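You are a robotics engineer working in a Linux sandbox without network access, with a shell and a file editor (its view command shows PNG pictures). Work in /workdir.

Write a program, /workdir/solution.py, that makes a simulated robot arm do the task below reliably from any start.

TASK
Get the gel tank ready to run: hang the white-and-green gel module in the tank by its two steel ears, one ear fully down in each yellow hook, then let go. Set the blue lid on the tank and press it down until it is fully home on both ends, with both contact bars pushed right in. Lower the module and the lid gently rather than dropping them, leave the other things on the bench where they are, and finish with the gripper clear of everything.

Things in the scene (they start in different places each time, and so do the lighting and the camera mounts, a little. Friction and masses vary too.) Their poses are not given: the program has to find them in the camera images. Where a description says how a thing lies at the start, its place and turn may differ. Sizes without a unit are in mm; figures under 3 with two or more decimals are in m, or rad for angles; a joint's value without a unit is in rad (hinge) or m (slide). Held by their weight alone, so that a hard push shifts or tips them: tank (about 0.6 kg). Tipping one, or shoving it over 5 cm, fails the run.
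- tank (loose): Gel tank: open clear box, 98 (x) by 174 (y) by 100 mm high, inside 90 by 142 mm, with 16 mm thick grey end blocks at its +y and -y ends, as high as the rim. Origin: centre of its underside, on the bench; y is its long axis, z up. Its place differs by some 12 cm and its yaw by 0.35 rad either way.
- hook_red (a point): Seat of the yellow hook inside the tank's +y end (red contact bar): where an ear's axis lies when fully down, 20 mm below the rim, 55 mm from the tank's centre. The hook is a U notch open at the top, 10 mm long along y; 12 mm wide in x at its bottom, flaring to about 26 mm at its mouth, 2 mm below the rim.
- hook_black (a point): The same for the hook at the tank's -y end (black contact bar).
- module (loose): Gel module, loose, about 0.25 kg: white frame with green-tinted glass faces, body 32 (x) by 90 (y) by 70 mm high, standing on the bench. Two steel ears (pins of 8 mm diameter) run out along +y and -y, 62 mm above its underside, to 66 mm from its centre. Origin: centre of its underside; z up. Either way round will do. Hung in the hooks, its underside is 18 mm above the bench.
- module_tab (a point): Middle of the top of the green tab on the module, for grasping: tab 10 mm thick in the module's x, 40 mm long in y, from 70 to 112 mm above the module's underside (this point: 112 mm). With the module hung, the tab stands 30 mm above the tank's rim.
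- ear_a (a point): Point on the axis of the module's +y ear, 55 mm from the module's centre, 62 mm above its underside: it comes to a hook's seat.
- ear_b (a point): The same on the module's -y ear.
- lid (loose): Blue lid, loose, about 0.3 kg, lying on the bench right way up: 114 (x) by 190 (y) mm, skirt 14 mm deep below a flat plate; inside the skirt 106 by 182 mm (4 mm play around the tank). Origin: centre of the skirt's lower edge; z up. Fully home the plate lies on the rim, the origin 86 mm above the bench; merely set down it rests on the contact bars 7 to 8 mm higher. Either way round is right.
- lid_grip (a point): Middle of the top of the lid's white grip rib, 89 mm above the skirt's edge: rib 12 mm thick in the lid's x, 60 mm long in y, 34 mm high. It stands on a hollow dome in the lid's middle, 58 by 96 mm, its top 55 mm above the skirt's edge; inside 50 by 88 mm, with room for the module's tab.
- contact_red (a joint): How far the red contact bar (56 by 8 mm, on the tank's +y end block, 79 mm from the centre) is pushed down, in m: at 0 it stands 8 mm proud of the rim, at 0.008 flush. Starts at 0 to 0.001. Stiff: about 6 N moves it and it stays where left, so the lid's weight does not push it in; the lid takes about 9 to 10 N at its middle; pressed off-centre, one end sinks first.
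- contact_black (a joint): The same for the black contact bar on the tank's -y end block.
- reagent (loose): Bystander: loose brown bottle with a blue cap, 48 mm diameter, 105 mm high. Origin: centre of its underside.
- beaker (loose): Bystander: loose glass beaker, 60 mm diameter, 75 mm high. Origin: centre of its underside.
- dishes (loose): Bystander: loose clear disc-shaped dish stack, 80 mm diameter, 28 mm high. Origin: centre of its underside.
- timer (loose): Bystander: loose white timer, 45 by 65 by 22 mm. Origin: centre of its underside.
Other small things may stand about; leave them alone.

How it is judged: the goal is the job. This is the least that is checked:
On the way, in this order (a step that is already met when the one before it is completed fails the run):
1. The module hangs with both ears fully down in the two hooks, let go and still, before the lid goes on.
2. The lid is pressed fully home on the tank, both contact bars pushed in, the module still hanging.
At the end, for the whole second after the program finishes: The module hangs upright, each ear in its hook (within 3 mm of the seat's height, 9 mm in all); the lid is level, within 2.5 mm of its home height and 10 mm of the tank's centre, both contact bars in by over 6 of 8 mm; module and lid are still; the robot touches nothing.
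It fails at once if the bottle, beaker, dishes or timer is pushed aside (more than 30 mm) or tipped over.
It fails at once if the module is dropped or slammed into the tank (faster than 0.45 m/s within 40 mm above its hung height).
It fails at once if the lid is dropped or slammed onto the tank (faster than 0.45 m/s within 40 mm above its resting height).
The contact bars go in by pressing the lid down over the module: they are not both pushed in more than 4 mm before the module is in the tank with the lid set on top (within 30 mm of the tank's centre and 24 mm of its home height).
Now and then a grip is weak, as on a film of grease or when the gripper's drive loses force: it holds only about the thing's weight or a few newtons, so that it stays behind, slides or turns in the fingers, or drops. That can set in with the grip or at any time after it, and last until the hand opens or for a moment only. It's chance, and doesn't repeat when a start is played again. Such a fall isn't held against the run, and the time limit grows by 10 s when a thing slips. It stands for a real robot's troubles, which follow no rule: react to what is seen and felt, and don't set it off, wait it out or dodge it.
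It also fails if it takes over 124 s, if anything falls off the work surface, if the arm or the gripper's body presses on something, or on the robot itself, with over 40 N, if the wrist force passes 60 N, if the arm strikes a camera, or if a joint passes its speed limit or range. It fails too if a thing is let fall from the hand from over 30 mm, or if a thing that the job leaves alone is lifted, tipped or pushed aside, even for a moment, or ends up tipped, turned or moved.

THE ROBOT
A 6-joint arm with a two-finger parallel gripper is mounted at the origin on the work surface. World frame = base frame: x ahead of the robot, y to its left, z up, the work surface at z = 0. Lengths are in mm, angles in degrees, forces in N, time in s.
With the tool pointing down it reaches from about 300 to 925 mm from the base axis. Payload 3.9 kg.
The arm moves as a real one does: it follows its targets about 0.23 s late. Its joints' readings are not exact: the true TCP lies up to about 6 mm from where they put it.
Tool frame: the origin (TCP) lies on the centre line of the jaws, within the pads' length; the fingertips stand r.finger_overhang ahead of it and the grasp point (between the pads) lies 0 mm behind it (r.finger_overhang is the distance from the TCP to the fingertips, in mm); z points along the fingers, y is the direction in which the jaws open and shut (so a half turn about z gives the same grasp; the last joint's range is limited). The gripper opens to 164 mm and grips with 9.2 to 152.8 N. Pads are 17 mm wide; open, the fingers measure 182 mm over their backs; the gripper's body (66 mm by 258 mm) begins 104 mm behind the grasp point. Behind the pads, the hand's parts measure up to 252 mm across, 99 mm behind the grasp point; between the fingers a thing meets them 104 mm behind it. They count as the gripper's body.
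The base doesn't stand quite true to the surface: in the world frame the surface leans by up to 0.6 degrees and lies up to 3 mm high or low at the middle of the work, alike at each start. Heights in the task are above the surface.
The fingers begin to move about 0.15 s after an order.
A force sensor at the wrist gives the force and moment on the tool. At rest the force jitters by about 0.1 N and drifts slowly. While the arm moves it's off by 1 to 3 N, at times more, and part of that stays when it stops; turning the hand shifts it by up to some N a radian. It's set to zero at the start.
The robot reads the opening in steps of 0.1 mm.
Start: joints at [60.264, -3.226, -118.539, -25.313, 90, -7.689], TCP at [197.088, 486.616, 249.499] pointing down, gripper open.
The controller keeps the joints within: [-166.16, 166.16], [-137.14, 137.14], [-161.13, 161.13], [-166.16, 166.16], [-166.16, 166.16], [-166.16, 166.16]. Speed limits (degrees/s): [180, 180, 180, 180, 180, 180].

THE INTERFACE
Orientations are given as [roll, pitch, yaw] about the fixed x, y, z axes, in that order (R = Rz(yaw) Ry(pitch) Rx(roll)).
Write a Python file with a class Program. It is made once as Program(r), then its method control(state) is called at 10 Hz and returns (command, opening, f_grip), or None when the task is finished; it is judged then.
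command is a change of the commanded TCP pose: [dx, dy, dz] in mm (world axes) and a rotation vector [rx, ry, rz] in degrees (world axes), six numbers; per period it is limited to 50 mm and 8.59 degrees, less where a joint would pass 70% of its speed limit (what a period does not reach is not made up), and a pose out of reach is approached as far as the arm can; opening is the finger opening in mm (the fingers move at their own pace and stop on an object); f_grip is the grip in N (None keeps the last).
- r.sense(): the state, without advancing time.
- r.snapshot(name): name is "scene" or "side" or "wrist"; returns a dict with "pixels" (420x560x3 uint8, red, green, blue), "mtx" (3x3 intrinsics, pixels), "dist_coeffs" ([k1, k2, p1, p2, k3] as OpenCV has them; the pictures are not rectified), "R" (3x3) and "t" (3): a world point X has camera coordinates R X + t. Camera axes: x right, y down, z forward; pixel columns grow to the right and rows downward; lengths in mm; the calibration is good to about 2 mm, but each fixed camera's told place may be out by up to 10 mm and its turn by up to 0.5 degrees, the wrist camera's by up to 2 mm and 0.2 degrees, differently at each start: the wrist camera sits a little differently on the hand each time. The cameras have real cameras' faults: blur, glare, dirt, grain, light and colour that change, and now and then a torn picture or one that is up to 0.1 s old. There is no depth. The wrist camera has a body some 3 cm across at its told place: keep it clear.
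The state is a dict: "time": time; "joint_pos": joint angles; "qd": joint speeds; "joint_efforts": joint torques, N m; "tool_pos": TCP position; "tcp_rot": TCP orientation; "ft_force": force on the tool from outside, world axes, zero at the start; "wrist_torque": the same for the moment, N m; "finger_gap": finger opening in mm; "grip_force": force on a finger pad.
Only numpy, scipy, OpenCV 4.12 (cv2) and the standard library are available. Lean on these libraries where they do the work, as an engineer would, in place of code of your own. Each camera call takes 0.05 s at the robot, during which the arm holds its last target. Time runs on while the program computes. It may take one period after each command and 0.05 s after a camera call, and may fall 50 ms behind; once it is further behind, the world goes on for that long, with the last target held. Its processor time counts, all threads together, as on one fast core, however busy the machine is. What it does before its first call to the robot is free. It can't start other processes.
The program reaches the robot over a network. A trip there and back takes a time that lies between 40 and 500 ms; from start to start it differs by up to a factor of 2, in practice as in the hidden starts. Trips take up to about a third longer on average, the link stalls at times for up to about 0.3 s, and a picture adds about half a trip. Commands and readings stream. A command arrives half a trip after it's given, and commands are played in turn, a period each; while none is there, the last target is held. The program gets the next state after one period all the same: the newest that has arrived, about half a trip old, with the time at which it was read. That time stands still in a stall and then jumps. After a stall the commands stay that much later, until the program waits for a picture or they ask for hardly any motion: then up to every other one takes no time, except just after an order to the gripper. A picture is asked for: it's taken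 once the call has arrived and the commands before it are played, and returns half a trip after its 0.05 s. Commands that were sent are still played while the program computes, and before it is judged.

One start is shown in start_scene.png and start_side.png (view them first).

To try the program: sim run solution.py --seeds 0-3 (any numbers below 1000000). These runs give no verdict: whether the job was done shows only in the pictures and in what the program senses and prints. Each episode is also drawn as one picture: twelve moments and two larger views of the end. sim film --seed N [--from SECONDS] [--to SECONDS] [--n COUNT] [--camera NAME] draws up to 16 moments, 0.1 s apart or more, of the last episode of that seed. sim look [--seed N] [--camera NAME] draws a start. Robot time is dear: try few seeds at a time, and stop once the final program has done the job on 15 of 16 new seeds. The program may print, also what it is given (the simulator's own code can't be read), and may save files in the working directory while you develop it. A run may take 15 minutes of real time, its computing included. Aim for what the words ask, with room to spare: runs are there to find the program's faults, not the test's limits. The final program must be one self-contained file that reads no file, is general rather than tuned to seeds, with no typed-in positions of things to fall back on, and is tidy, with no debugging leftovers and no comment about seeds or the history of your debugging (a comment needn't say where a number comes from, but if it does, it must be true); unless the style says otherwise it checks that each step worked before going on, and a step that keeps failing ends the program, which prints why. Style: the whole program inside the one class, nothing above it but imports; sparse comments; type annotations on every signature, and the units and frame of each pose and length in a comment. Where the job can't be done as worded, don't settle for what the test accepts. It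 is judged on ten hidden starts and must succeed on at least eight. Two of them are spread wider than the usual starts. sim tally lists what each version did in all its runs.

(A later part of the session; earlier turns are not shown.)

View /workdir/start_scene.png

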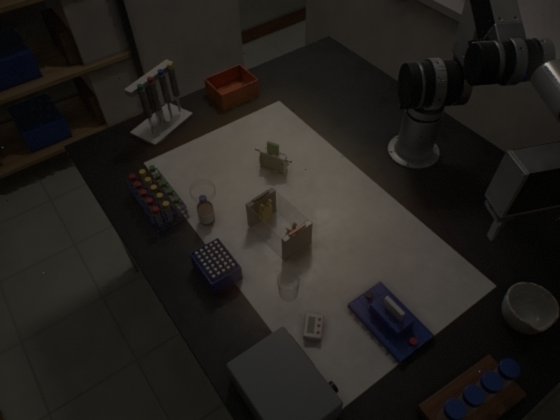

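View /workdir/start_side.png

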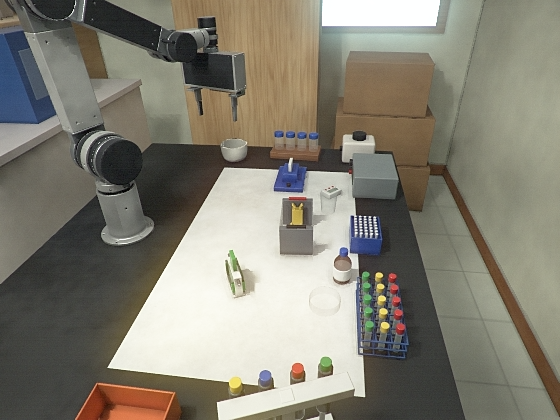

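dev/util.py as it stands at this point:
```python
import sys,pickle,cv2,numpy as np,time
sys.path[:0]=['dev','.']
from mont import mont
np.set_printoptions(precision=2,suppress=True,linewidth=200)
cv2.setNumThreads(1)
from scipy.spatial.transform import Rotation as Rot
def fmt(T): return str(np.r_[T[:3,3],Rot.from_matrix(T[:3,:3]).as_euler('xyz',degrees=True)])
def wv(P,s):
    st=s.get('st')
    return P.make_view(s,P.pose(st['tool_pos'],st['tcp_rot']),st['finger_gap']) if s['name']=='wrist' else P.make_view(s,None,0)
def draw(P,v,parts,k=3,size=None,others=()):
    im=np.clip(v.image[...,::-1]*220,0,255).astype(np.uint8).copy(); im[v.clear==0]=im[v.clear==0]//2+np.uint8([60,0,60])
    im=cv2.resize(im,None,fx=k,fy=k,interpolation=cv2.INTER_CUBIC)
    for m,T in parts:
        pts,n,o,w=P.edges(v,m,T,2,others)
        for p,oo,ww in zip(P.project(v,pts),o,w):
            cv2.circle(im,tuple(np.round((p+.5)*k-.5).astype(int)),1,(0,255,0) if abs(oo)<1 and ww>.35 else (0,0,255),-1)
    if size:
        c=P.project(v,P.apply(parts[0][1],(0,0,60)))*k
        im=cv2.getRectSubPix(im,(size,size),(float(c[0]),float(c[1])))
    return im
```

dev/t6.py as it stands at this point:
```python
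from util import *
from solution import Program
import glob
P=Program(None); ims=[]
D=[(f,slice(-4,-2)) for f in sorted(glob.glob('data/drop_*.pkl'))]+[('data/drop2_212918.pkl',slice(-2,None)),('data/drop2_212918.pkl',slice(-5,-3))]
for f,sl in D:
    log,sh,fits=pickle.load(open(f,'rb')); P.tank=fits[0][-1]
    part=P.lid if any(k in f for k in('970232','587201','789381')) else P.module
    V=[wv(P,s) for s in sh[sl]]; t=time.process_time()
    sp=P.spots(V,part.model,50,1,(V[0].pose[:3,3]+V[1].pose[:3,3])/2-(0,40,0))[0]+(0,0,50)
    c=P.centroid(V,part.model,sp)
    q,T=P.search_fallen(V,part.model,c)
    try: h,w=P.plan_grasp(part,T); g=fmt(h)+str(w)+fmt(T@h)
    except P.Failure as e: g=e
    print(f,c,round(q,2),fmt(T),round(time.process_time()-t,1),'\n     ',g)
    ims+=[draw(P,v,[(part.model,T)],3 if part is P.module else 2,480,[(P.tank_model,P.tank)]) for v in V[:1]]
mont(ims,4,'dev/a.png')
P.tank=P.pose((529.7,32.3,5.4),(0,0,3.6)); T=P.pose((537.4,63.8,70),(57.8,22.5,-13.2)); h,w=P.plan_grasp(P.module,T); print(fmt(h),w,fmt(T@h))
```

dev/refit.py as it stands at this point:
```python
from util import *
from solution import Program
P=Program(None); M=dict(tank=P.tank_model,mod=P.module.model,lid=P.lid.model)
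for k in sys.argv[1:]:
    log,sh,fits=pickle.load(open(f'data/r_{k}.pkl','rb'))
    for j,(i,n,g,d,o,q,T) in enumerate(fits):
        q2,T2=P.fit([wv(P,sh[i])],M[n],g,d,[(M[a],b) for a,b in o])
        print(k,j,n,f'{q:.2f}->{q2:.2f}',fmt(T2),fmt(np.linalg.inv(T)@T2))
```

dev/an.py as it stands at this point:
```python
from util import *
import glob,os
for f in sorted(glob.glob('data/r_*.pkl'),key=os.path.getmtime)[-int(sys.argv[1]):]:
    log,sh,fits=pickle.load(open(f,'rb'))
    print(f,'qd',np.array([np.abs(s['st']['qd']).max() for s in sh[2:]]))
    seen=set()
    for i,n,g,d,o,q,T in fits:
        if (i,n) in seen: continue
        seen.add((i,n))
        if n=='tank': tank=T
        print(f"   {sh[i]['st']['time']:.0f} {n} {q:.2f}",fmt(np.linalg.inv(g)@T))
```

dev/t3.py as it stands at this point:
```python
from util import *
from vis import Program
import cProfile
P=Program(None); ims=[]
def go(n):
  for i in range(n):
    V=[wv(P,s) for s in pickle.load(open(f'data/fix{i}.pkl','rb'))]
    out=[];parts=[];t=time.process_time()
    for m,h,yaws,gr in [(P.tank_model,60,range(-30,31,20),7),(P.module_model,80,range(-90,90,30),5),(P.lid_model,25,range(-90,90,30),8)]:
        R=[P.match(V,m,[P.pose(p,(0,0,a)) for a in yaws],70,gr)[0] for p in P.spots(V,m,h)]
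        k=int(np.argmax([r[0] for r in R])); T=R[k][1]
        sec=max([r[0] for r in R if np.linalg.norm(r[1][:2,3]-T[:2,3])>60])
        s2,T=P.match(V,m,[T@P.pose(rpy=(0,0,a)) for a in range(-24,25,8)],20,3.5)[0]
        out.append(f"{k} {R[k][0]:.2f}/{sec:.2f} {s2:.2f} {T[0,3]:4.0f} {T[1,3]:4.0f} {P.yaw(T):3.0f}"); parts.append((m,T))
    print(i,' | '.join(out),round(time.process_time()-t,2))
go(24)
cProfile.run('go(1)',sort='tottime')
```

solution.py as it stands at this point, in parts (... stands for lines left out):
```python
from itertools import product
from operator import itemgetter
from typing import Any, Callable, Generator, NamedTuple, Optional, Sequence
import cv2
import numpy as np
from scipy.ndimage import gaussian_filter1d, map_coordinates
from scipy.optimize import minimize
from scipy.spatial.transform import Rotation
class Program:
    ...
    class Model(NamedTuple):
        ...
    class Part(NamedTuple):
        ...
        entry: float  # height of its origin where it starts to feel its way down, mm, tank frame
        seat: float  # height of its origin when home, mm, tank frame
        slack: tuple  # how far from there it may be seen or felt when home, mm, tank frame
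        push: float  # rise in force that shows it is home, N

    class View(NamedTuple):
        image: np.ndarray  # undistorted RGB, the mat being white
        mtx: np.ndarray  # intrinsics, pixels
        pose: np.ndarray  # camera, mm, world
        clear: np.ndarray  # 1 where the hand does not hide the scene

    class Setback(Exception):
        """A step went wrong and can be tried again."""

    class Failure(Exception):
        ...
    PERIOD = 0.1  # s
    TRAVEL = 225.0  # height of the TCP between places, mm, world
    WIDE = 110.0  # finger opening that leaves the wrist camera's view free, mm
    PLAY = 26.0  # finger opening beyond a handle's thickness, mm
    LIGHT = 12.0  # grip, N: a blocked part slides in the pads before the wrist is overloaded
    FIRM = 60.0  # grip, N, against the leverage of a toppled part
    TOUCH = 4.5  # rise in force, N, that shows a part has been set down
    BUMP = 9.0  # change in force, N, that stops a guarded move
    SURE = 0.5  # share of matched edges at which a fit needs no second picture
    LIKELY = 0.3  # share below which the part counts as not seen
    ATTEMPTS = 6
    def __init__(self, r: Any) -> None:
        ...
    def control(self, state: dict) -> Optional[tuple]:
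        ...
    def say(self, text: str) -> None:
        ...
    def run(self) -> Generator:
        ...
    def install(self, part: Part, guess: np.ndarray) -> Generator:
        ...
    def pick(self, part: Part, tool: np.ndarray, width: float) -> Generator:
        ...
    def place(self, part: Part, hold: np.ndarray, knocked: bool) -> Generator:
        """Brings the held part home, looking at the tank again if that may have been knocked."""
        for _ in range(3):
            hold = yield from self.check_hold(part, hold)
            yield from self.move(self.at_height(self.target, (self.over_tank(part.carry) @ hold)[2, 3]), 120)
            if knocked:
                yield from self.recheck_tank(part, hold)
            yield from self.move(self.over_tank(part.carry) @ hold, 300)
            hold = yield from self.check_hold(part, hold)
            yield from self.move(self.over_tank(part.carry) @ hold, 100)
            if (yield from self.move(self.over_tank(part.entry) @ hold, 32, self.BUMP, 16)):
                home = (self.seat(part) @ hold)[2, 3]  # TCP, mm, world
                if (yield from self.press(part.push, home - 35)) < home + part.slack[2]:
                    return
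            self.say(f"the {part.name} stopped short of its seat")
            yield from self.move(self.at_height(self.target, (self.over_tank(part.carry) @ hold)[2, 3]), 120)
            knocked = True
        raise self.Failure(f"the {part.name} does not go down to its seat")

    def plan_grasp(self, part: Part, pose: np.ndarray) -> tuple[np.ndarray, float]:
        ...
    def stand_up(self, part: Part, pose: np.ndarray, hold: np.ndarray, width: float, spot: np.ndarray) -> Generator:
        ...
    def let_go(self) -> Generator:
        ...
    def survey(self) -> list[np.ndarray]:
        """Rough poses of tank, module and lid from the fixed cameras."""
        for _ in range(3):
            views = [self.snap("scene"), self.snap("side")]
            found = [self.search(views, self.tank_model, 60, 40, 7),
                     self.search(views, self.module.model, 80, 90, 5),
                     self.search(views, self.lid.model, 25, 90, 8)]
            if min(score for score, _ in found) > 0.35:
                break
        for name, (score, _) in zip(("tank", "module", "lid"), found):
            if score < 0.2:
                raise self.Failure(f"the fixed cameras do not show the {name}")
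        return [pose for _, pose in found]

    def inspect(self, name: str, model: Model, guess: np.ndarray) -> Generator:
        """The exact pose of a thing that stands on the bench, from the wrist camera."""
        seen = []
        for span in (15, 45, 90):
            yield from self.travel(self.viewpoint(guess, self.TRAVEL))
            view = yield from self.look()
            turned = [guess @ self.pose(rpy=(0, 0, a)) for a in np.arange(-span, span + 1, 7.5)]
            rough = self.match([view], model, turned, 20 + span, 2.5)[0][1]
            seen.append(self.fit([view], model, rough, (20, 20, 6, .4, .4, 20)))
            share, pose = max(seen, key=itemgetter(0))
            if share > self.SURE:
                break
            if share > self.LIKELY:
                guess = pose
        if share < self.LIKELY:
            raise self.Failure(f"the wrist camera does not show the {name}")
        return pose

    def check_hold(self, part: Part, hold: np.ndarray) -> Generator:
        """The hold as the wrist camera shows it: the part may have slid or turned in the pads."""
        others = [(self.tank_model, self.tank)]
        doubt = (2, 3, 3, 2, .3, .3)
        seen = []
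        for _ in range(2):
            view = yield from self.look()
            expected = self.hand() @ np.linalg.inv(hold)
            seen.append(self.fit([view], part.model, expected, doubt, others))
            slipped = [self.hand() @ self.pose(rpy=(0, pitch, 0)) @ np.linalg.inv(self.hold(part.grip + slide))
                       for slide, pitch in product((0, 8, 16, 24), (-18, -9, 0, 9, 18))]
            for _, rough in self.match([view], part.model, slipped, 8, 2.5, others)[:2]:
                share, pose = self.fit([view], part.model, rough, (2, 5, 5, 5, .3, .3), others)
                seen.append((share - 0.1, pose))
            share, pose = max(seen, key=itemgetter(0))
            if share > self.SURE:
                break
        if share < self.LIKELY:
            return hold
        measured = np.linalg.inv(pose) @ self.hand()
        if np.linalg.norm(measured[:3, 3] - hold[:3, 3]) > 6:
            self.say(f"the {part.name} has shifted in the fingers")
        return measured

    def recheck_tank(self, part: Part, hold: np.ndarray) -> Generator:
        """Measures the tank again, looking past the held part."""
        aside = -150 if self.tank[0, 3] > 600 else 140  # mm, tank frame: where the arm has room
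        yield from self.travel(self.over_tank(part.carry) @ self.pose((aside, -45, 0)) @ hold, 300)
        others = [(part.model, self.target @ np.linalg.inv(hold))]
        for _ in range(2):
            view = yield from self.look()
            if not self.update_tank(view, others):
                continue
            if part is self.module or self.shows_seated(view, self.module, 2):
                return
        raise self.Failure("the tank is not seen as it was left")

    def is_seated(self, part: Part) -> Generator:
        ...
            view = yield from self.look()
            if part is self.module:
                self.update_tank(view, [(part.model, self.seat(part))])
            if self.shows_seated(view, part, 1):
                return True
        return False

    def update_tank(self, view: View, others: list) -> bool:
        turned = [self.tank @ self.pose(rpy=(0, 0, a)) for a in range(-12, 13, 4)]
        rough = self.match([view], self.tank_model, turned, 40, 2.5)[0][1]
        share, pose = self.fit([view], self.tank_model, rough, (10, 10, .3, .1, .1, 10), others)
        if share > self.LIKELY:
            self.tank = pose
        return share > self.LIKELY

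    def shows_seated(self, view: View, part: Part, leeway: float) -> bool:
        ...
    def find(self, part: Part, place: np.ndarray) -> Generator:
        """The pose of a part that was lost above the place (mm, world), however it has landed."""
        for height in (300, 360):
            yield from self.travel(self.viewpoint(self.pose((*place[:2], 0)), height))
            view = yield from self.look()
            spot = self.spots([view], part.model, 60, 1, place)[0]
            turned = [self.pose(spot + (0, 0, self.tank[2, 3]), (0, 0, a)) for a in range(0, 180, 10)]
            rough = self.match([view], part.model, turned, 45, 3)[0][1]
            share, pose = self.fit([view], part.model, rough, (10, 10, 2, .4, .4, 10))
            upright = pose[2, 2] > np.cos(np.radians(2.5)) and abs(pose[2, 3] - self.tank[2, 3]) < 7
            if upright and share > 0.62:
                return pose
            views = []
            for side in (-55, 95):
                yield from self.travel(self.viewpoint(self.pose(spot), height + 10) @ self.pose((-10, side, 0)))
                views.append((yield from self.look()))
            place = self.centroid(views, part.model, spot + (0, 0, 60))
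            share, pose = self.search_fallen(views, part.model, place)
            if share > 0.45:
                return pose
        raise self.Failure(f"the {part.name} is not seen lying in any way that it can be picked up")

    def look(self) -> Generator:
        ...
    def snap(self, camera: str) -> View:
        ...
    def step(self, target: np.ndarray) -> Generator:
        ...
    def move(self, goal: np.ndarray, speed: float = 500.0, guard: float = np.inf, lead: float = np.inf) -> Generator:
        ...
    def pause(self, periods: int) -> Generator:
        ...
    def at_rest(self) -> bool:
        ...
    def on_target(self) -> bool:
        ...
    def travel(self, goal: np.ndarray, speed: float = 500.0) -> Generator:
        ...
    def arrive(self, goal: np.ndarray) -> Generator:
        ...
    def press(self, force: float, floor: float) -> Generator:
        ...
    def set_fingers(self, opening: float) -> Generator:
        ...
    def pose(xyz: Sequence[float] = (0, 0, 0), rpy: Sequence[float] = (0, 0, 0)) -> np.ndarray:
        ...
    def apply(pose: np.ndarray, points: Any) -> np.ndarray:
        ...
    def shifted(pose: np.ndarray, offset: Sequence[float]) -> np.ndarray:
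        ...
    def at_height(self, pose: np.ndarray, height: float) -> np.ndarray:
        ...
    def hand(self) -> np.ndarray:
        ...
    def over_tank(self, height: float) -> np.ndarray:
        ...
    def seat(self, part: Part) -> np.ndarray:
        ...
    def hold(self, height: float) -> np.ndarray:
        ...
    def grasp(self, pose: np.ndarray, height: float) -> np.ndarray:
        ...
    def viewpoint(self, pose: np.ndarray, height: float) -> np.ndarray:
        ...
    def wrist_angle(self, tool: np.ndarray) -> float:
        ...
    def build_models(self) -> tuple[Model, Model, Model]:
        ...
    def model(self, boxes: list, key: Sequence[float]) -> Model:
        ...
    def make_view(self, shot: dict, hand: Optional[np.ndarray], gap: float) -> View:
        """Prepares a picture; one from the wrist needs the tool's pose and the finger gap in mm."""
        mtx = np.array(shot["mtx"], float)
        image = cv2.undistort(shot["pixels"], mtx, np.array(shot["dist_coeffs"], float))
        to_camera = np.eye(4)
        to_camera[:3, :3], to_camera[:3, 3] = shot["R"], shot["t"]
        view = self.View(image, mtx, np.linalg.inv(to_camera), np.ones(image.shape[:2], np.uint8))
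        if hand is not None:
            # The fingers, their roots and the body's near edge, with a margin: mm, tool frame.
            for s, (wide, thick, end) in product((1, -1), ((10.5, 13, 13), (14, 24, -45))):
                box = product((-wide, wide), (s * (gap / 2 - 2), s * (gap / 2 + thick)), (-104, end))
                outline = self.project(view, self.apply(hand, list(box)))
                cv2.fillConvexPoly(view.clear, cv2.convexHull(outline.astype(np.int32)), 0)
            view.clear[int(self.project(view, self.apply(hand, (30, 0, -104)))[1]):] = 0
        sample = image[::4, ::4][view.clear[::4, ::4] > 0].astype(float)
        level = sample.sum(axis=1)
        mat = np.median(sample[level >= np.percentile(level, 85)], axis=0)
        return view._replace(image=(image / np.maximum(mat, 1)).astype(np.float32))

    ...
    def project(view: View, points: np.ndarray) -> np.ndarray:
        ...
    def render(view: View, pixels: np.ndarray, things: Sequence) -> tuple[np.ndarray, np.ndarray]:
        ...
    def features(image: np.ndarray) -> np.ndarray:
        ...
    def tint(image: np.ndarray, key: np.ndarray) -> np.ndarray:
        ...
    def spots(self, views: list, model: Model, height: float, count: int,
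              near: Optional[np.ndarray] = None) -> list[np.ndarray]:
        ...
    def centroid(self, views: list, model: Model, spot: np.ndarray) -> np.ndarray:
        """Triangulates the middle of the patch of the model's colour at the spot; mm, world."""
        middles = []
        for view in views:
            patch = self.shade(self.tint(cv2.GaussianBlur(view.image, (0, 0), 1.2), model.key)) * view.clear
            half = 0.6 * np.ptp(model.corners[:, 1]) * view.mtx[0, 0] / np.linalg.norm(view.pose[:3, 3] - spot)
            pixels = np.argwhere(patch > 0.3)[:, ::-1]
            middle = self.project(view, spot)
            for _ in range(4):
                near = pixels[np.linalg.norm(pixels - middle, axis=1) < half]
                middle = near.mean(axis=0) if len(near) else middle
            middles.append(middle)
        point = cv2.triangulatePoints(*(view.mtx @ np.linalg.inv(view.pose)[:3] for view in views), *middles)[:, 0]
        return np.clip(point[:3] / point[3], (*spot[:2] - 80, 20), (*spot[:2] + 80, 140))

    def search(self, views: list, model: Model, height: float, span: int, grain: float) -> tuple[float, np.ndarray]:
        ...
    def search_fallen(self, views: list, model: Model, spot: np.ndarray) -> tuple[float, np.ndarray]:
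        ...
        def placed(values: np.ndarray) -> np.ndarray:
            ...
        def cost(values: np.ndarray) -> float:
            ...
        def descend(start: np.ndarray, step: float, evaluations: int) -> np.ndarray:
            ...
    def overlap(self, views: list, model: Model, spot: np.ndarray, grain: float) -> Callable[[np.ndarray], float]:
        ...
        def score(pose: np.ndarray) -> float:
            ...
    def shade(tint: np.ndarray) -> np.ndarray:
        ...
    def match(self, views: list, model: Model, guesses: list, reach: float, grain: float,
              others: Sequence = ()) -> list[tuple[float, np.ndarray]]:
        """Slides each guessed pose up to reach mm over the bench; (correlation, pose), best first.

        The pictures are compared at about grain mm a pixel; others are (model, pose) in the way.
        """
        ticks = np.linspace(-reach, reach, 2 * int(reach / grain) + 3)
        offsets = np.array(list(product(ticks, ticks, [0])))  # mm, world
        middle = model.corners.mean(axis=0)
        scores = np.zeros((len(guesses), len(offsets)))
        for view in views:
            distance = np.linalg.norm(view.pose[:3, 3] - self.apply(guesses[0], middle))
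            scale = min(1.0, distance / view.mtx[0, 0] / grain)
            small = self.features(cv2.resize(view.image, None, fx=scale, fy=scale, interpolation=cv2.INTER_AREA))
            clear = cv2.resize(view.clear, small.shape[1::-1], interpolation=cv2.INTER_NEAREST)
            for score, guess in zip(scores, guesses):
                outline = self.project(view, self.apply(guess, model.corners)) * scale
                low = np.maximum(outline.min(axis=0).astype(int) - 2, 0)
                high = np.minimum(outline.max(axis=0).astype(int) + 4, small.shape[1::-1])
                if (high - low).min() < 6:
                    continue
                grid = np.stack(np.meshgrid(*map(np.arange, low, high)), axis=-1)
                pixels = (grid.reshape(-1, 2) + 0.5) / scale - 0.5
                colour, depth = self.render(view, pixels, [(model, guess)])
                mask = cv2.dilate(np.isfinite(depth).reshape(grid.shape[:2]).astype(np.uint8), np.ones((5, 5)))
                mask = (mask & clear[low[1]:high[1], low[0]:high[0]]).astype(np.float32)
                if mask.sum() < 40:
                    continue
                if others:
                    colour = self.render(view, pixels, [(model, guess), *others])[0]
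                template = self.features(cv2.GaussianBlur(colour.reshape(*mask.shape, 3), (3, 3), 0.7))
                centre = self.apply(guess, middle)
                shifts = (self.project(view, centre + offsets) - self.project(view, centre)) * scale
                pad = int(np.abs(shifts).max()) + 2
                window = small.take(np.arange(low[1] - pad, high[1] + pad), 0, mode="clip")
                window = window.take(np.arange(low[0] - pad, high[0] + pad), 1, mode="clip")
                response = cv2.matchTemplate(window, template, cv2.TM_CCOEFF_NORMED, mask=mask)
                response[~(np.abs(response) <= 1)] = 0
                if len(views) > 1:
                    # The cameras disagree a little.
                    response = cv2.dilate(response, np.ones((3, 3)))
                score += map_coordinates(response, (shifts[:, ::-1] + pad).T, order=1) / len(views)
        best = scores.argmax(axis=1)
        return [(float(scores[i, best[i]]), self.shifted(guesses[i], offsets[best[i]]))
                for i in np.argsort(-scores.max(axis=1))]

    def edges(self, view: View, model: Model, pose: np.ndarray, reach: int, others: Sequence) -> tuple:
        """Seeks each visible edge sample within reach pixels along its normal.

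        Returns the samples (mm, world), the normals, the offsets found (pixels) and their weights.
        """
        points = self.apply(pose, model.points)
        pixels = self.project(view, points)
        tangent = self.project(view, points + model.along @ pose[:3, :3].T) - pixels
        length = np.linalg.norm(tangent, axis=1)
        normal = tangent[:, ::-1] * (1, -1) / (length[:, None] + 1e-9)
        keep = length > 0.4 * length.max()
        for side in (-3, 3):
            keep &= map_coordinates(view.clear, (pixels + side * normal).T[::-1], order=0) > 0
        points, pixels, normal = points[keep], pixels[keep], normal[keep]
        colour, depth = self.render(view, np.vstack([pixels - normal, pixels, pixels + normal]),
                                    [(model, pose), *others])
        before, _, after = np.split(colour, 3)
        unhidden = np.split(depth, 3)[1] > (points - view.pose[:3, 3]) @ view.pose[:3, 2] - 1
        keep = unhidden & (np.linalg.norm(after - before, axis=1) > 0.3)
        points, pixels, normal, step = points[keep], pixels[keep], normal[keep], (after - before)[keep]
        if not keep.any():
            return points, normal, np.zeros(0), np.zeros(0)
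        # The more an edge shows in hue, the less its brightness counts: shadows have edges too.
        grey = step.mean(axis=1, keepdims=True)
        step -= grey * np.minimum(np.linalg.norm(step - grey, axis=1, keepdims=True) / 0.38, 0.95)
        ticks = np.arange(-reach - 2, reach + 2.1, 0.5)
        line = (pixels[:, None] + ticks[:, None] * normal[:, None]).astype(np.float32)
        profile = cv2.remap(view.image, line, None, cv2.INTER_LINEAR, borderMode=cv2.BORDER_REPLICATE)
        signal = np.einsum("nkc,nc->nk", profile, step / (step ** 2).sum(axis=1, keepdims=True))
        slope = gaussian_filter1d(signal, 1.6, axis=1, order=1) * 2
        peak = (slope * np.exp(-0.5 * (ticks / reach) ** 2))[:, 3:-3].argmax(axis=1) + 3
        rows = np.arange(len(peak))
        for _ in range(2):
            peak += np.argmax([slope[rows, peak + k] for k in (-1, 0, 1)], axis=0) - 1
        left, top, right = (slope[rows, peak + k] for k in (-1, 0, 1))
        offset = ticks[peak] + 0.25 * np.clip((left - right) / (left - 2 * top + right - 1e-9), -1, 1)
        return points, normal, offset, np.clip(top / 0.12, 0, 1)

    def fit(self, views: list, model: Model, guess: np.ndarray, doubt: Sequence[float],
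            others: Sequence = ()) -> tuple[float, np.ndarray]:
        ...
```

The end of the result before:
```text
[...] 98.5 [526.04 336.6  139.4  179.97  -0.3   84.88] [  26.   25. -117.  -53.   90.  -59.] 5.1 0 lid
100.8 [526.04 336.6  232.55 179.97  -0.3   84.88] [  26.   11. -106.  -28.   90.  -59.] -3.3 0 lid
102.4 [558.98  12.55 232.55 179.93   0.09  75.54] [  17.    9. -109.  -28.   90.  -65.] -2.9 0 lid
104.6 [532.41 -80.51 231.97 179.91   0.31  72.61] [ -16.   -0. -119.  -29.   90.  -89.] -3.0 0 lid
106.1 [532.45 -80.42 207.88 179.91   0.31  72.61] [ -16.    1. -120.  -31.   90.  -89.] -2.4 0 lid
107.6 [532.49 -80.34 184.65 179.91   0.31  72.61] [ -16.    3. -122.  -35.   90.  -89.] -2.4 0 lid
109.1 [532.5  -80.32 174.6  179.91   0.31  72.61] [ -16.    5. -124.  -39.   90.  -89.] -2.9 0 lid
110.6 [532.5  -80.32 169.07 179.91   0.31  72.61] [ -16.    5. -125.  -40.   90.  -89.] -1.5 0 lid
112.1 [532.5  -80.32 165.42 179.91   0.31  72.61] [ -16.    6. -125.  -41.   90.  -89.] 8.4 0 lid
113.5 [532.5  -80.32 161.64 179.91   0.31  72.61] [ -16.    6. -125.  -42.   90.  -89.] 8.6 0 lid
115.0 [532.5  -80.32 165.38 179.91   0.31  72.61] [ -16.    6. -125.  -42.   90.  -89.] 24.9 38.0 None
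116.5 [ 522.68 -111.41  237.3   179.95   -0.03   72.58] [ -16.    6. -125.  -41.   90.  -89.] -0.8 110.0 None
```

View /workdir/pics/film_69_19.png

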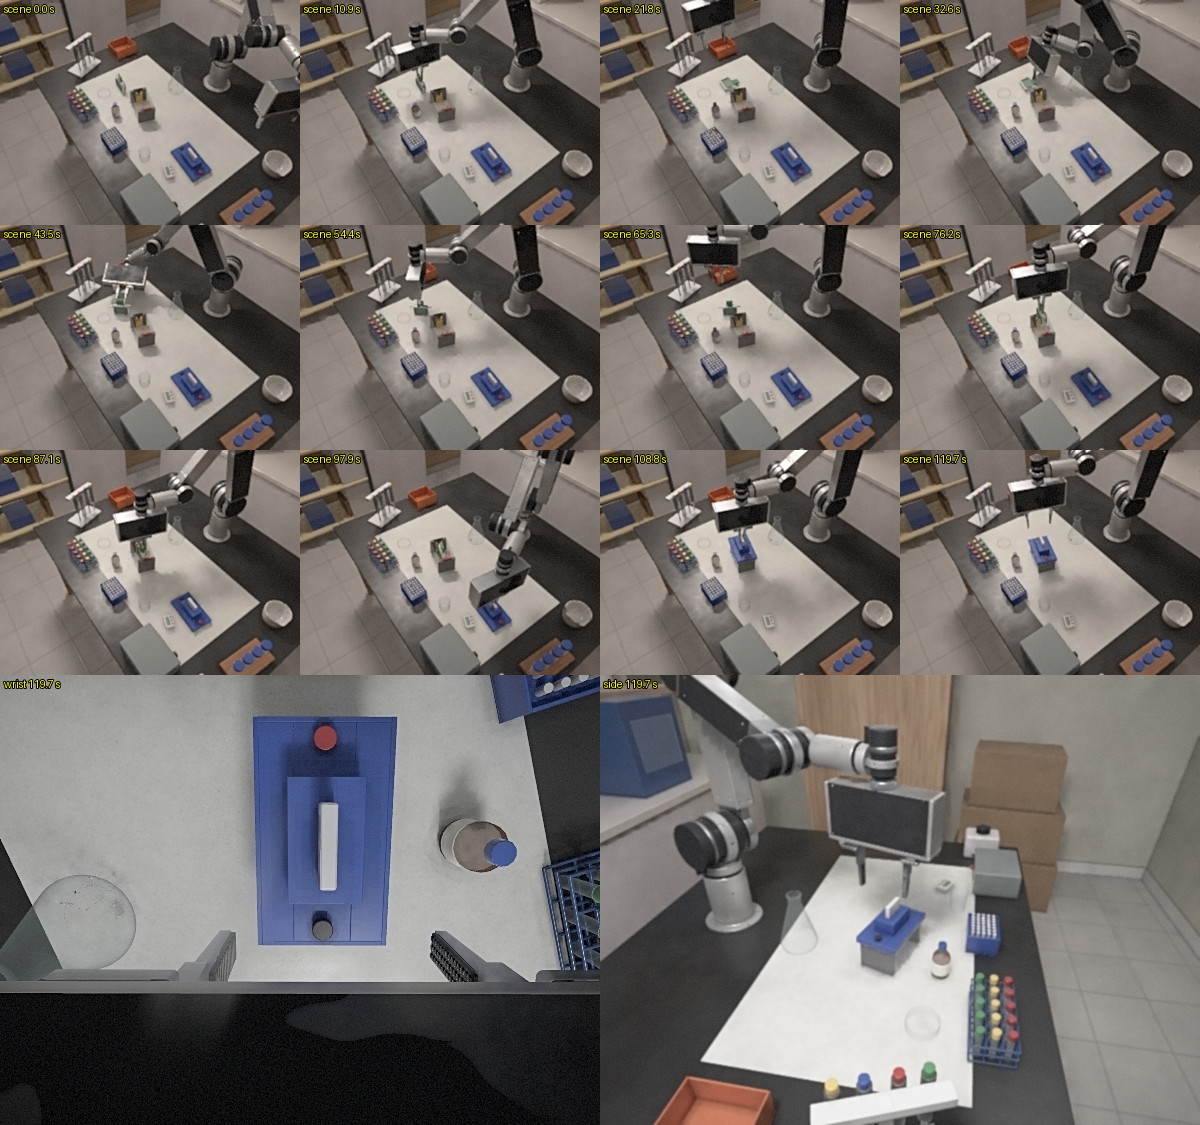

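```bash
cd /workdir; python3 - <<'E'
s=open('/workdir/solution.py').read()
def rep(a,b):
    global s
    assert a in s,a; s=s.replace(a,b)
rep('''        for height in (300, 360):
            yield from self.travel(self.viewpoint(self.pose((*place[:2], 0)), height))
''','''        down = (180, 0, np.degrees(np.arctan2(self.target[0, 1], -self.target[1, 1])))
        if abs(self.wrist_angle(self.pose((*place[:2], 0), down))) > 140:
            down = (180, 0, np.degrees(np.arctan2(place[1], place[0])))
        for height in (300, 360):
            yield from self.travel(self.pose((*place[:2], height), down) @ self.pose((-48, 0, 0)))
''')
rep("self.travel(self.viewpoint(self.pose(spot), height + 10) @ self.pose((-10, side, 0)))","self.travel(self.pose((*spot[:2], height + 10), down) @ self.pose((-58, side, 0)))")
rep('''        for _ in range(2):
            view = yield from self.look()
            if not self.update_tank(view, others):
                continue
            if part is self.module or self.shows_seated(view, self.module, 2):
                return
''','''        for _ in range(4):
            view = yield from self.look()
            if self.update_tank(view, others) and (part is self.module or self.shows_seated(view, self.module, 2)):
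                return
''')
rep("the tank is not seen as it was left","the tank, or the module in it, is not seen as it was left")
rep('''        for _ in range(2):
            view = yield from self.look()
            if part is self.module:
                self.update_tank(view, [(part.model, self.seat(part))])
            if self.shows_seated(view, part, 1):
''','''        for _ in range(3):
            view = yield from self.look()
            steady = part is self.lid or self.update_tank(view, [(part.model, self.seat(part))])
            if steady and self.shows_seated(view, part, 1):
''')
rep('''others: list) -> bool:
        turned''','''others: list) -> bool:
        """Refits the tank's pose; True if it is seen and agrees with the one before."""
        turned''')
rep('''        if share > self.LIKELY:
            self.tank = pose
        return share > self.LIKELY
''','''        if share < self.LIKELY:
            return False
        before, self.tank = self.tank, pose
        return bool(np.abs(self.apply(pose - before, self.tank_model.corners)).max() < 2)
''')
open('/workdir/solution.py','w').write(s)
E
cat > dev/inj4.py <<'E'
class _Inj(_Log):
    def run(s):
        tank,module,lid=s.survey(); s.target=s.hand(); home=s.target.copy()
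        s.tank=yield from s.inspect('tank',s.tank_model,tank)
        for part,g in ((s.module,module),(s.lid,lid)):
            p=yield from s.inspect(part.name,part.model,g)
            side=np.sign(p[1,3]); goal=s.pose((400,side*(515 if part is s.module else 485),p[2,3]+side),(0,0,side*65))
            for k in range(3):
              try:
                yield from s.pick(part,s.grasp(p,part.grip),part.handle[0])
                t=s.grasp(goal,part.grip)
                yield from s.move(s.at_height(t,s.target[2,3])); yield from s.move(s.shifted(t,(0,0,6)),150); yield from s.press(4.5,t[2,3]-10); yield from s.let_go(); break
              except s.Setback:
                pl=s.state['tool_pos']; yield from s.let_go(); p=yield from s.find(part,pl)
        yield from s.travel(home); yield from s.pause(8)
        print('  restart',s.state['time'])
        yield from super().run()
    def search(s,*a):
        q,T=super().search(*a); print('  search',round(q,2),_f(T)); return q,T
Program=_Inj
VERB=False
E
python3 dev/mk.py dev/inj4.py; sim run dev/run.py --seeds 16,21; python3 dev/an.py 2
```

```text
seed 16: ran (118.59 s, 5.14 s of it while the program computed)
  peaks (forces smoothed over 0.04 s; joint_speed as a share of its limit): {'wrist_N': 41.51, 'joint_speed': 0.37}
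  printed:
      search 0.61 574.5 39.8 0.0 0.0 0.0 -8.0
      search 0.47 513.6 444.7 0.0 0.0 0.0 30.0
      search 0.58 456.4 -414.7 0.0 0.0 0.0 6.0
      restart 59.05
      search 0.62 577.6 38.2 0.0 0.0 0.0 -8.0
      search 0.28 401.3 518.7 0.0 0.0 0.0 62.0
      search 0.53 389.6 -469.1 0.0 0.0 0.0 -74.0
      search 0.62 577.6 38.2 0.0 0.0 0.0 -8.0
      search 0.28 401.3 518.7 0.0 0.0 0.0 62.0
      search 0.53 389.6 -469.1 0.0 0.0 0.0 -74.0
      search 0.61 577.6 38.2 0.0 0.0 0.0 -8.0
      search 0.29 401.3 518.7 0.0 0.0 0.0 62.0
      search 0.53 389.6 -469.1 0.0 0.0 0.0 -74.0
    117 s: done: the module hangs in its hooks and the lid is home
      id 705294
seed 21: ran (127.67 s, 5.58 s of it while the program computed)
  peaks (forces smoothed over 0.04 s; joint_speed as a share of its limit): {'wrist_N': 45.77, 'joint_speed': 0.44}
  printed:
      search 0.77 583.9 -22.5 0.0 0.0 0.0 -16.0
      search 0.7 516.7 -344.7 0.0 0.0 0.0 -42.0
      search 0.67 444.0 420.2 0.0 0.0 0.0 30.0
      low grip force 12.3 0.0
      restart 48.0583
      search 0.77 583.9 -22.5 0.0 0.0 0.0 -16.0
      search 0.39 393.8 -519.3 0.0 0.0 0.0 -66.0
      search 0.62 397.6 475.8 0.0 0.0 0.0 62.0
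    65 s: the module slipped out of the fingers
    126 s: done: the module hangs in its hooks and the lid is home
      id 820024
seed 16 drawn, picture: /workdir/pics/film_71_16.png
seed 21 drawn, picture: /workdir/pics/film_71_21.png
2 run
data/r_705294.pkl qd [0.1  0.15 0.1  0.09 0.11 0.08 0.04 0.06 0.08 0.06 0.18 0.17 0.05 0.09 0.12 0.1  0.13 0.06 0.08]
   5 tank 0.70 [-0.3  -0.26  5.75  0.16  0.05  2.21]
   7 mod 0.92 [-1.37  0.71  6.    0.1  -0.12 -2.97]
   14 mod 0.87 [-0.25  0.32  0.38  0.1  -0.22 -3.18]
   31 lid 0.90 [ 0.53 -1.72  5.75 -0.22 -0.36  0.55]
   69 tank 0.65 [ 1.31 -0.8   5.66  0.14  0.05  2.22]
   71 mod 0.64 [ 1.48  3.57  5.34 -0.04 -0.16 -4.46]
   77 mod 0.51 [-0.32 -0.05  0.44  0.28  0.03 -0.02]
   81 mod 0.77 [-0.1   1.44  2.1   0.47  0.03 -0.07]
   94 tank 0.64 [ 0.1   0.19  0.02  0.01  0.   -0.02]
   94 mod 0.87 [ 1.41  0.14  0.2   0.13 -0.51 -0.09]
   96 lid 0.76 [ 2.37 -2.35 10.37  0.02 -0.38 -1.58]
   102 lid 0.90 [-0.25 -0.72 -5.73 -0.39 -0.07  0.09]
   106 lid 0.95 [ 0.07  0.09 -1.14  0.53  0.08 -0.03]
   117 lid 0.99 [ 1.18  0.74 -0.49  0.42 -0.43 -0.08]
data/r_820024.pkl qd [0.07 0.15 0.04 0.07 0.05 0.05 0.1  0.13 0.11 0.05 0.05 0.03 0.1  0.1  0.05 0.09 0.1  0.11 0.04 0.09]
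   6 tank 0.69 [ 0.47  1.08  5.04  0.27 -0.03 -0.14]
   8 mod 0.81 [-0.54 -0.02  4.08  0.09 -0.12  0.66]
   16 mod 0.85 [-1.3   0.72 -0.36 -0.07  0.16 -1.42]
   32 lid 0.93 [-0.17  2.58  9.52  0.36 -0.16  4.62]
   54 tank 0.69 [ 0.47  1.19  5.01  0.37  0.   -0.11]
   57 mod 0.33 [-0.24  3.    1.63 -0.01 -0.13  2.69]
   59 mod 0.16 [ 0.93 -5.48 -0.77 -0.    0.14  0.8 ]
   60 mod 0.09 [ 0.3  -1.56 -0.29 -0.    0.03  0.26]
   68 mod 0.34 [ 0.18 -5.93  0.14 -0.02  0.29  0.29]
   72 mod 0.43 [-6.27 -3.05 -3.58 -1.26  5.09  1.47]
   82 mod 0.83 [ 0.06  0.21  2.    1.02  0.02 -0.08]
   87 mod 0.80 [ 0.09  1.09  0.83  1.13  0.04 -0.  ]
   101 tank 0.70 [-0.82  2.44  0.05  0.    0.   -0.06]
   101 mod 0.67 [ 1.32 -0.18 -0.61 -0.41 -0.24 -0.04]
   104 lid 0.86 [-0.53  3.87 10.96  0.4  -0.73  2.96]
   110 lid 0.92 [ 0.67 -0.71 -2.65  0.33 -0.12  0.07]
   114 lid 0.98 [-0.26 -0.2  -1.06  0.19  0.11 -0.03]
   126 lid 0.96 [ 0.91  0.95 -0.4  -0.1  -0.12 -0.06]
```

```bash
cd /workdir; cp solution.py dev/old.py; python3 - <<'E'
import sys,glob; sys.path.insert(0,'dev')
from util import *
for k in (705294,820024):
    log,sh,fits=pickle.load(open(f'data/r_{k}.pkl','rb'))
    print(k,[(round(s['time']),round(float(np.linalg.norm(s['ft_force'])))) for s,T,o,h in log[::3] if np.linalg.norm(s['ft_force'])>28])
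s=open('/workdir/solution.py').read()
def rep(a,b):
    global s
    assert a in s,a; s=s.replace(a,b)
rep('''        before, _, after = np.split(colour, 3)
        unhidden''','''        before, _, after = np.split(colour, 3)
        # What lies behind the part may be mat, shadow or the dark bench.
        for side, shown, behind in zip((-1, 1), (before, after), np.split(depth, 3)[::2]):
            beyond = (pixels + side * (reach + 2) * normal)[np.isinf(behind)]
            shown[np.isinf(behind)] = map_coordinates(view.light, beyond.T[::-1], order=1, mode="nearest")[:, None]
        unhidden''')
rep("        mtx: np.ndarray  # intr","        light: np.ndarray  # its brightness, smoothed\n        mtx: np.ndarray  # intr")
rep("self.View(image, mtx,","self.View(image, image, mtx,")
rep('''        return view._replace(image=(image / np.maximum(mat, 1)).astype(np.float32))
''','''        image = (image / np.maximum(mat, 1)).astype(np.float32)
        return view._replace(image=image, light=cv2.GaussianBlur(image.mean(axis=2), (0, 0), 1))
''')
rep('''                if others:
                    colour = self.render(view, pixels, [(model, guess), *others])[0]
''','''                bare = np.isinf(depth)
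                ground = map_coordinates(view.light, pixels[bare].T[::-1], order=0, mode="nearest")
                if others:
                    colour, depth = self.render(view, pixels, [(model, guess), *others])
                if bare.any():
                    colour[np.isinf(depth)] = np.percentile(ground, 60)
''')
open('/workdir/solution.py','w').write(s)
E
cat > dev/cmp.py <<'E'
from util import *
import glob,os
from solution import Program
import old
A=old.Program(None);B=Program(None)
def M(P): return dict(tank=P.tank_model,mod=P.module.model,lid=P.lid.model)
if sys.argv[1]=='fit':
  R={}
  for f in sorted(glob.glob('data/r_*.pkl'),key=os.path.getmtime)[-14:]:
    log,sh,fits=pickle.load(open(f,'rb')); seen=set()
    for i,n,g,d,o,q,T in fits:
        if (i,n) in seen or d[3]==8: continue
        seen.add((i,n))
        (qa,Ta),(qb,Tb)=[P.fit([wv(P,sh[i])],M(P)[n],g,d,[(M(P)[a],b) for a,b in o]) for P in (A,B)]
        e=np.linalg.inv(Ta)@Tb; R.setdefault((n,d[0]),[]).append((qa,qb,*e[:3,3]))
        if qb<.55 or qa<.55 or np.abs(e[:3,3]).max()>1.5: print(f[7:13],round(sh[i]['st']['time']),n,d[0],f'{qa:.2f}->{qb:.2f}',fmt(e))
  for k,v in R.items(): print(k,len(v),np.mean(v,0),np.std(v,0))
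else:
  D=[pickle.load(open(f'data/fix{i}.pkl','rb')) for i in range(24)]
  for k in (705294,820024): D.append([s for s in pickle.load(open(f'data/r_{k}.pkl','rb'))[1] if s['name']!='wrist'][2:4])
  for i,sh in enumerate(D):
    P=B; V=[wv(P,s) for s in sh]; out=[]
    for m,h,span,gr in [(P.tank_model,60,40,7),(P.module.model,80,90,5),(P.lid.model,25,90,8)]:
        R=[P.match(V,m,[P.pose(p,(0,0,a)) for a in np.arange(-span+10,span,20)],70,gr)[0] for p in P.spots(V,m,h,8)]
        k=int(np.argmax([r[0] for r in R])); T=R[k][1]
        sec=max([r[0] for r in R if np.linalg.norm(r[1][:2,3]-T[:2,3])>60])
        s2,T=P.match(V,m,[P.pose(T[:3,3],(0,0,a)) for a in range(-span,span+1,8)],28,3.5)[0]
        out.append(f"{k} {R[k][0]:.2f}/{sec:.2f} {s2:.2f} {T[0,3]:4.0f} {T[1,3]:4.0f} {np.degrees(np.arctan2(T[1,0],T[0,0])):3.0f}")
    print(i,' | '.join(out))
E
python3 dev/cmp.py fit > dev/o1 & python3 dev/cmp.py s >dev/o2 & python3 dev/t6.py 2>&1 | grep drop; wait; cat dev/o1 dev/o2
```

```text
705294 [(38, 28), (45, 29), (47, 29), (47, 29), (47, 30), (47, 30), (48, 29), (48, 29), (48, 29), (49, 29), (49, 29), (49, 29), (50, 29), (50, 29), (50, 29), (50, 30), (51, 29), (51, 29), (51, 29), (52, 29), (52, 29), (52, 29), (53, 29), (114, 28)]
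820024 []
data/drop_212918.pkl [626.87 193.94  60.97] 0.65 [569.82 210.69  17.11   9.08  89.01 -18.62] 8.3 
data/drop_511123.pkl [471.11 -66.45  50.22] 0.65 [471.2  -65.79   3.41   0.97   0.09  -7.81] 8.9 
data/drop_580451.pkl [551.83 -85.6   91.41] 0.74 [544.64 -49.6   78.13  39.47  27.95 -10.81] 6.0 
data/drop_587201.pkl [625.12 106.07 118.09] 0.83 [624.47  88.25  95.43  -0.89  -0.39  11.91] 6.2 
data/drop_677079.pkl [540.37  33.79  60.89] 0.71 [537.48  74.43  74.14  73.3   -4.25  -2.34] 7.7 
data/drop_789381.pkl [714.43  28.42  20.  ] 0.35 [725.83  33.35  74.17  -7.3    7.06  89.22] 9.8 
data/drop_888800.pkl [488.1  266.27  54.92] 0.65 [ 484.69  271.08    5.23   -0.8    -1.35 -165.11] 9.6 
data/drop_970232.pkl [461.81 171.53  62.85] 0.86 [ 458.02  171.42   69.55   41.68    0.18 -166.59] 6.5 
data/drop2_212918.pkl [622.48 168.03  98.01] 0.83 [587.87 191.27  12.24   1.22  30.05 -28.31] 9.7 
data/drop2_212918.pkl [622.02 169.82  94.26] 0.81 [587.52 190.73  12.41   0.92  30.2  -28.41] 9.7 
217249 51 mod 2 0.78->0.71 [ 0.11  1.98 -0.52  1.56 -0.04  0.04]
304744 9 mod 20 0.70->0.61 [ 1.04 -0.63 -3.77 -0.07 -0.35 -0.37]
335273 14 mod 2 0.33->0.44 [-2.3   4.82 -0.36 -0.81  0.13  0.05]
335273 17 mod 10 0.18->0.21 [ 0.25 -0.89  0.1   0.    0.01 -0.16]
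677079 28 mod 2 0.30->0.26 [ 0.03 -0.85  0.72 -0.47 -0.02 -0.06]
677079 31 mod 10 0.17->0.24 [ 0.49 -1.29 -0.52 -0.01 -0.06 -2.77]
212918 18 mod 10 0.17->0.12 [ 2.79  0.42 -0.17  0.05  0.27  4.71]
212918 38 mod 10 0.18->0.18 [ 0.31  0.06 -0.07  0.02 -0.16  0.13]
212918 71 mod 20 0.82->0.92 [ 0.36 -0.01 -1.65 -0.   -0.13  0.09]
587201 36 lid 10 0.10->0.10 [ 0.07  0.2  -0.13  0.01 -0.    0.13]
320515 18 mod 10 0.27->0.21 [ 5.86 -0.07  0.07 -0.08  0.06  9.94]
320515 58 mod 2 0.29->0.18 [ 2.11 -0.15  0.18  0.37  0.03 -0.07]
705294 71 mod 20 0.64->0.84 [ 0.12  0.66  2.32  0.09 -0.09 -0.17]
705294 77 mod 2 0.51->0.63 [-0.04  0.91  0.6   0.59  0.01 -0.04]
705294 96 lid 20 0.76->0.96 [ 0.07  0.07 -3.11 -0.02  0.11  0.11]
820024 8 mod 20 0.81->0.75 [ 0.16  0.2  -2.16  0.05  0.01  0.02]
820024 57 mod 20 0.33->0.20 [-1.24 -4.89  1.28  0.16  0.42  3.34]
820024 59 mod 20 0.16->0.30 [ 1.91  5.5   1.42 -0.05 -0.2  -4.78]
820024 60 mod 20 0.09->0.12 [-0.21  0.27 -0.21  0.01  0.01 -0.4 ]
820024 68 mod 10 0.34->0.36 [-0.   -0.18 -0.18  0.03  0.01  0.23]
820024 101 mod 5 0.67->0.54 [-0.43  0.07  0.09  0.01  0.31 -0.26]
('tank', 20) 16 [ 0.71  0.66 -0.05  0.04 -0.01] [0.06 0.07 0.05 0.08 0.13]
('mod', 20) 20 [ 0.7   0.7   0.13  0.04 -0.54] [0.24 0.23 0.57 1.66 1.27]
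('tank', 10) 20 [ 0.71  0.66 -0.01 -0.05 -0.  ] [0.06 0.07 0.05 0.05 0.03]
('mod', 2) 22 [ 0.73  0.7  -0.02  0.5   0.19] [0.19 0.2  0.67 1.13 0.46]
('mod', 5) 16 [0.79 0.74 0.11 0.01 0.32] [0.06 0.1  0.31 0.35 0.53]
('lid', 20) 16 [ 0.94  0.98  0.03 -0.04 -0.63] [0.06 0.02 0.1  0.13 0.73]
('lid', 2) 21 [ 0.94  0.94 -0.   -0.02 -0.08] [0.09 0.09 0.03 0.05 0.22]
('lid', 5) 14 [ 0.98  0.98  0.01 -0.01 -0.03] [0.03 0.03 0.02 0.02 0.06]
('lid', 10) 4 [ 0.74  0.75  0.13 -0.01 -0.62] [0.37 0.38 0.04 0.2  0.29]
('mod', 10) 12 [ 0.48  0.48  0.77 -0.19 -0.27] [0.28 0.27 1.74 0.44 0.3 ]
0 4 0.72/0.35 0.78  477   18 -16 | 2 0.50/0.22 0.53  483  291  14 | 0 0.79/0.40 0.70  461 -316 -10
1 0 0.75/0.26 0.79  627   47  16 | 5 0.62/0.34 0.64  472  180 -10 | 0 0.86/0.43 0.82  536 -310   6
2 3 0.75/0.28 0.81  606   24 -16 | 0 0.60/0.23 0.58  469  416 -18 | 0 0.90/0.46 0.83  487 -239 -18
3 3 0.81/0.30 0.80  530   22   0 | 2 0.55/0.23 0.57  558  221 -18 | 0 0.89/0.40 0.83  405 -251  22
4 1 0.75/0.28 0.78  543  -82 -16 | 2 0.57/0.34 0.56  498  240 -18 | 1 0.70/0.40 0.66  544 -395  -2
5 0 0.83/0.29 0.81  525   88  -8 | 0 0.67/0.35 0.67  405 -253 -26 | 0 0.77/0.43 0.68  411  267 -34
6 2 0.74/0.31 0.76  482   56  -8 | 0 0.58/0.27 0.56  616 -208 -18 | 0 0.65/0.41 0.55  382  343  38
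7 3 0.85/0.32 0.81  541  113  -8 | 1 0.71/0.27 0.75  411  255  30 | 0 0.77/0.43 0.76  496 -384 -10
8 1 0.82/0.33 0.76  629   75   8 | 6 0.57/0.22 0.57  570 -236 -10 | 0 0.85/0.38 0.82  336  272 -10
9 0 0.84/0.26 0.78  640 -109   8 | 0 0.71/0.27 0.67  427 -312  22 | 1 0.79/0.38 0.70  471  267 -42
10 2 0.80/0.29 0.79  569   11 -16 | 1 0.53/0.20 0.54  501  425  30 | 6 0.74/0.40 0.68  433 -401 -18
11 0 0.73/0.27 0.80  613  -10 -16 | 2 0.63/0.26 0.63  421 -191  -2 | 0 0.87/0.45 0.76  480  200 -18
12 0 0.84/0.26 0.76  464  -50  -8 | 0 0.55/0.25 0.51  427  349 -18 | 5 0.89/0.50 0.85  547 -269  14
13 2 0.86/0.31 0.84  482   46  -8 | 7 0.56/0.28 0.60  413  446 -10 | 0 0.88/0.43 0.79  400 -232  22
14 0 0.79/0.28 0.75  610  -59  16 | 0 0.45/0.24 0.50  566 -251   6 | 2 0.84/0.46 0.79  512  362  -2
15 0 0.71/0.30 0.79  517  -90 -16 | 0 0.73/0.29 0.74  440 -328 -18 | 0 0.83/0.50 0.81  557  240   6
16 3 0.69/0.25 0.62  575   40  -8 | 1 0.52/0.24 0.51  514  448  22 | 1 0.62/0.45 0.58  456 -415   6
17 0 0.79/0.24 0.75  589 -111   0 | 2 0.56/0.29 0.54  467 -326  14 | 0 0.81/0.38 0.77  381  237  -2
18 2 0.72/0.28 0.79  489  -13 -16 | 2 0.60/0.32 0.64  448 -237 -10 | 0 0.84/0.47 0.77  517  352   6
19 0 0.79/0.27 0.83  530  -82 -16 | 2 0.57/0.27 0.66  531 -312 -10 | 0 0.83/0.48 0.80  523  334  -2
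20 4 0.66/0.37 0.73  498   21   0 | 1 0.54/0.28 0.60  518 -400  30 | 4 0.75/0.37 0.69  422  376 -10
21 0 0.73/0.26 0.77  584  -23 -16 | 3 0.65/0.22 0.69  520 -345 -42 | 4 0.67/0.39 0.67  446  416  30
22 3 0.83/0.32 0.81  565   43   8 | 0 0.48/0.23 0.58  493 -389  30 | 0 0.83/0.45 0.82  432  320 -34
23 0 0.79/0.29 0.80  455  125 -16 | 0 0.54/0.27 0.60  544  304 -10 | 5 0.86/0.49 0.83  558 -238  14
24 2 0.72/0.28 0.63  578   38  -8 | 0 0.38/0.24 0.42  401  519  62 | 1 0.57/0.45 0.54  390 -468 -74
25 0 0.73/0.26 0.77  584  -23 -16 | 0 0.40/0.25 0.44  395 -519 -66 | 1 0.66/0.38 0.64  398  472  62
```

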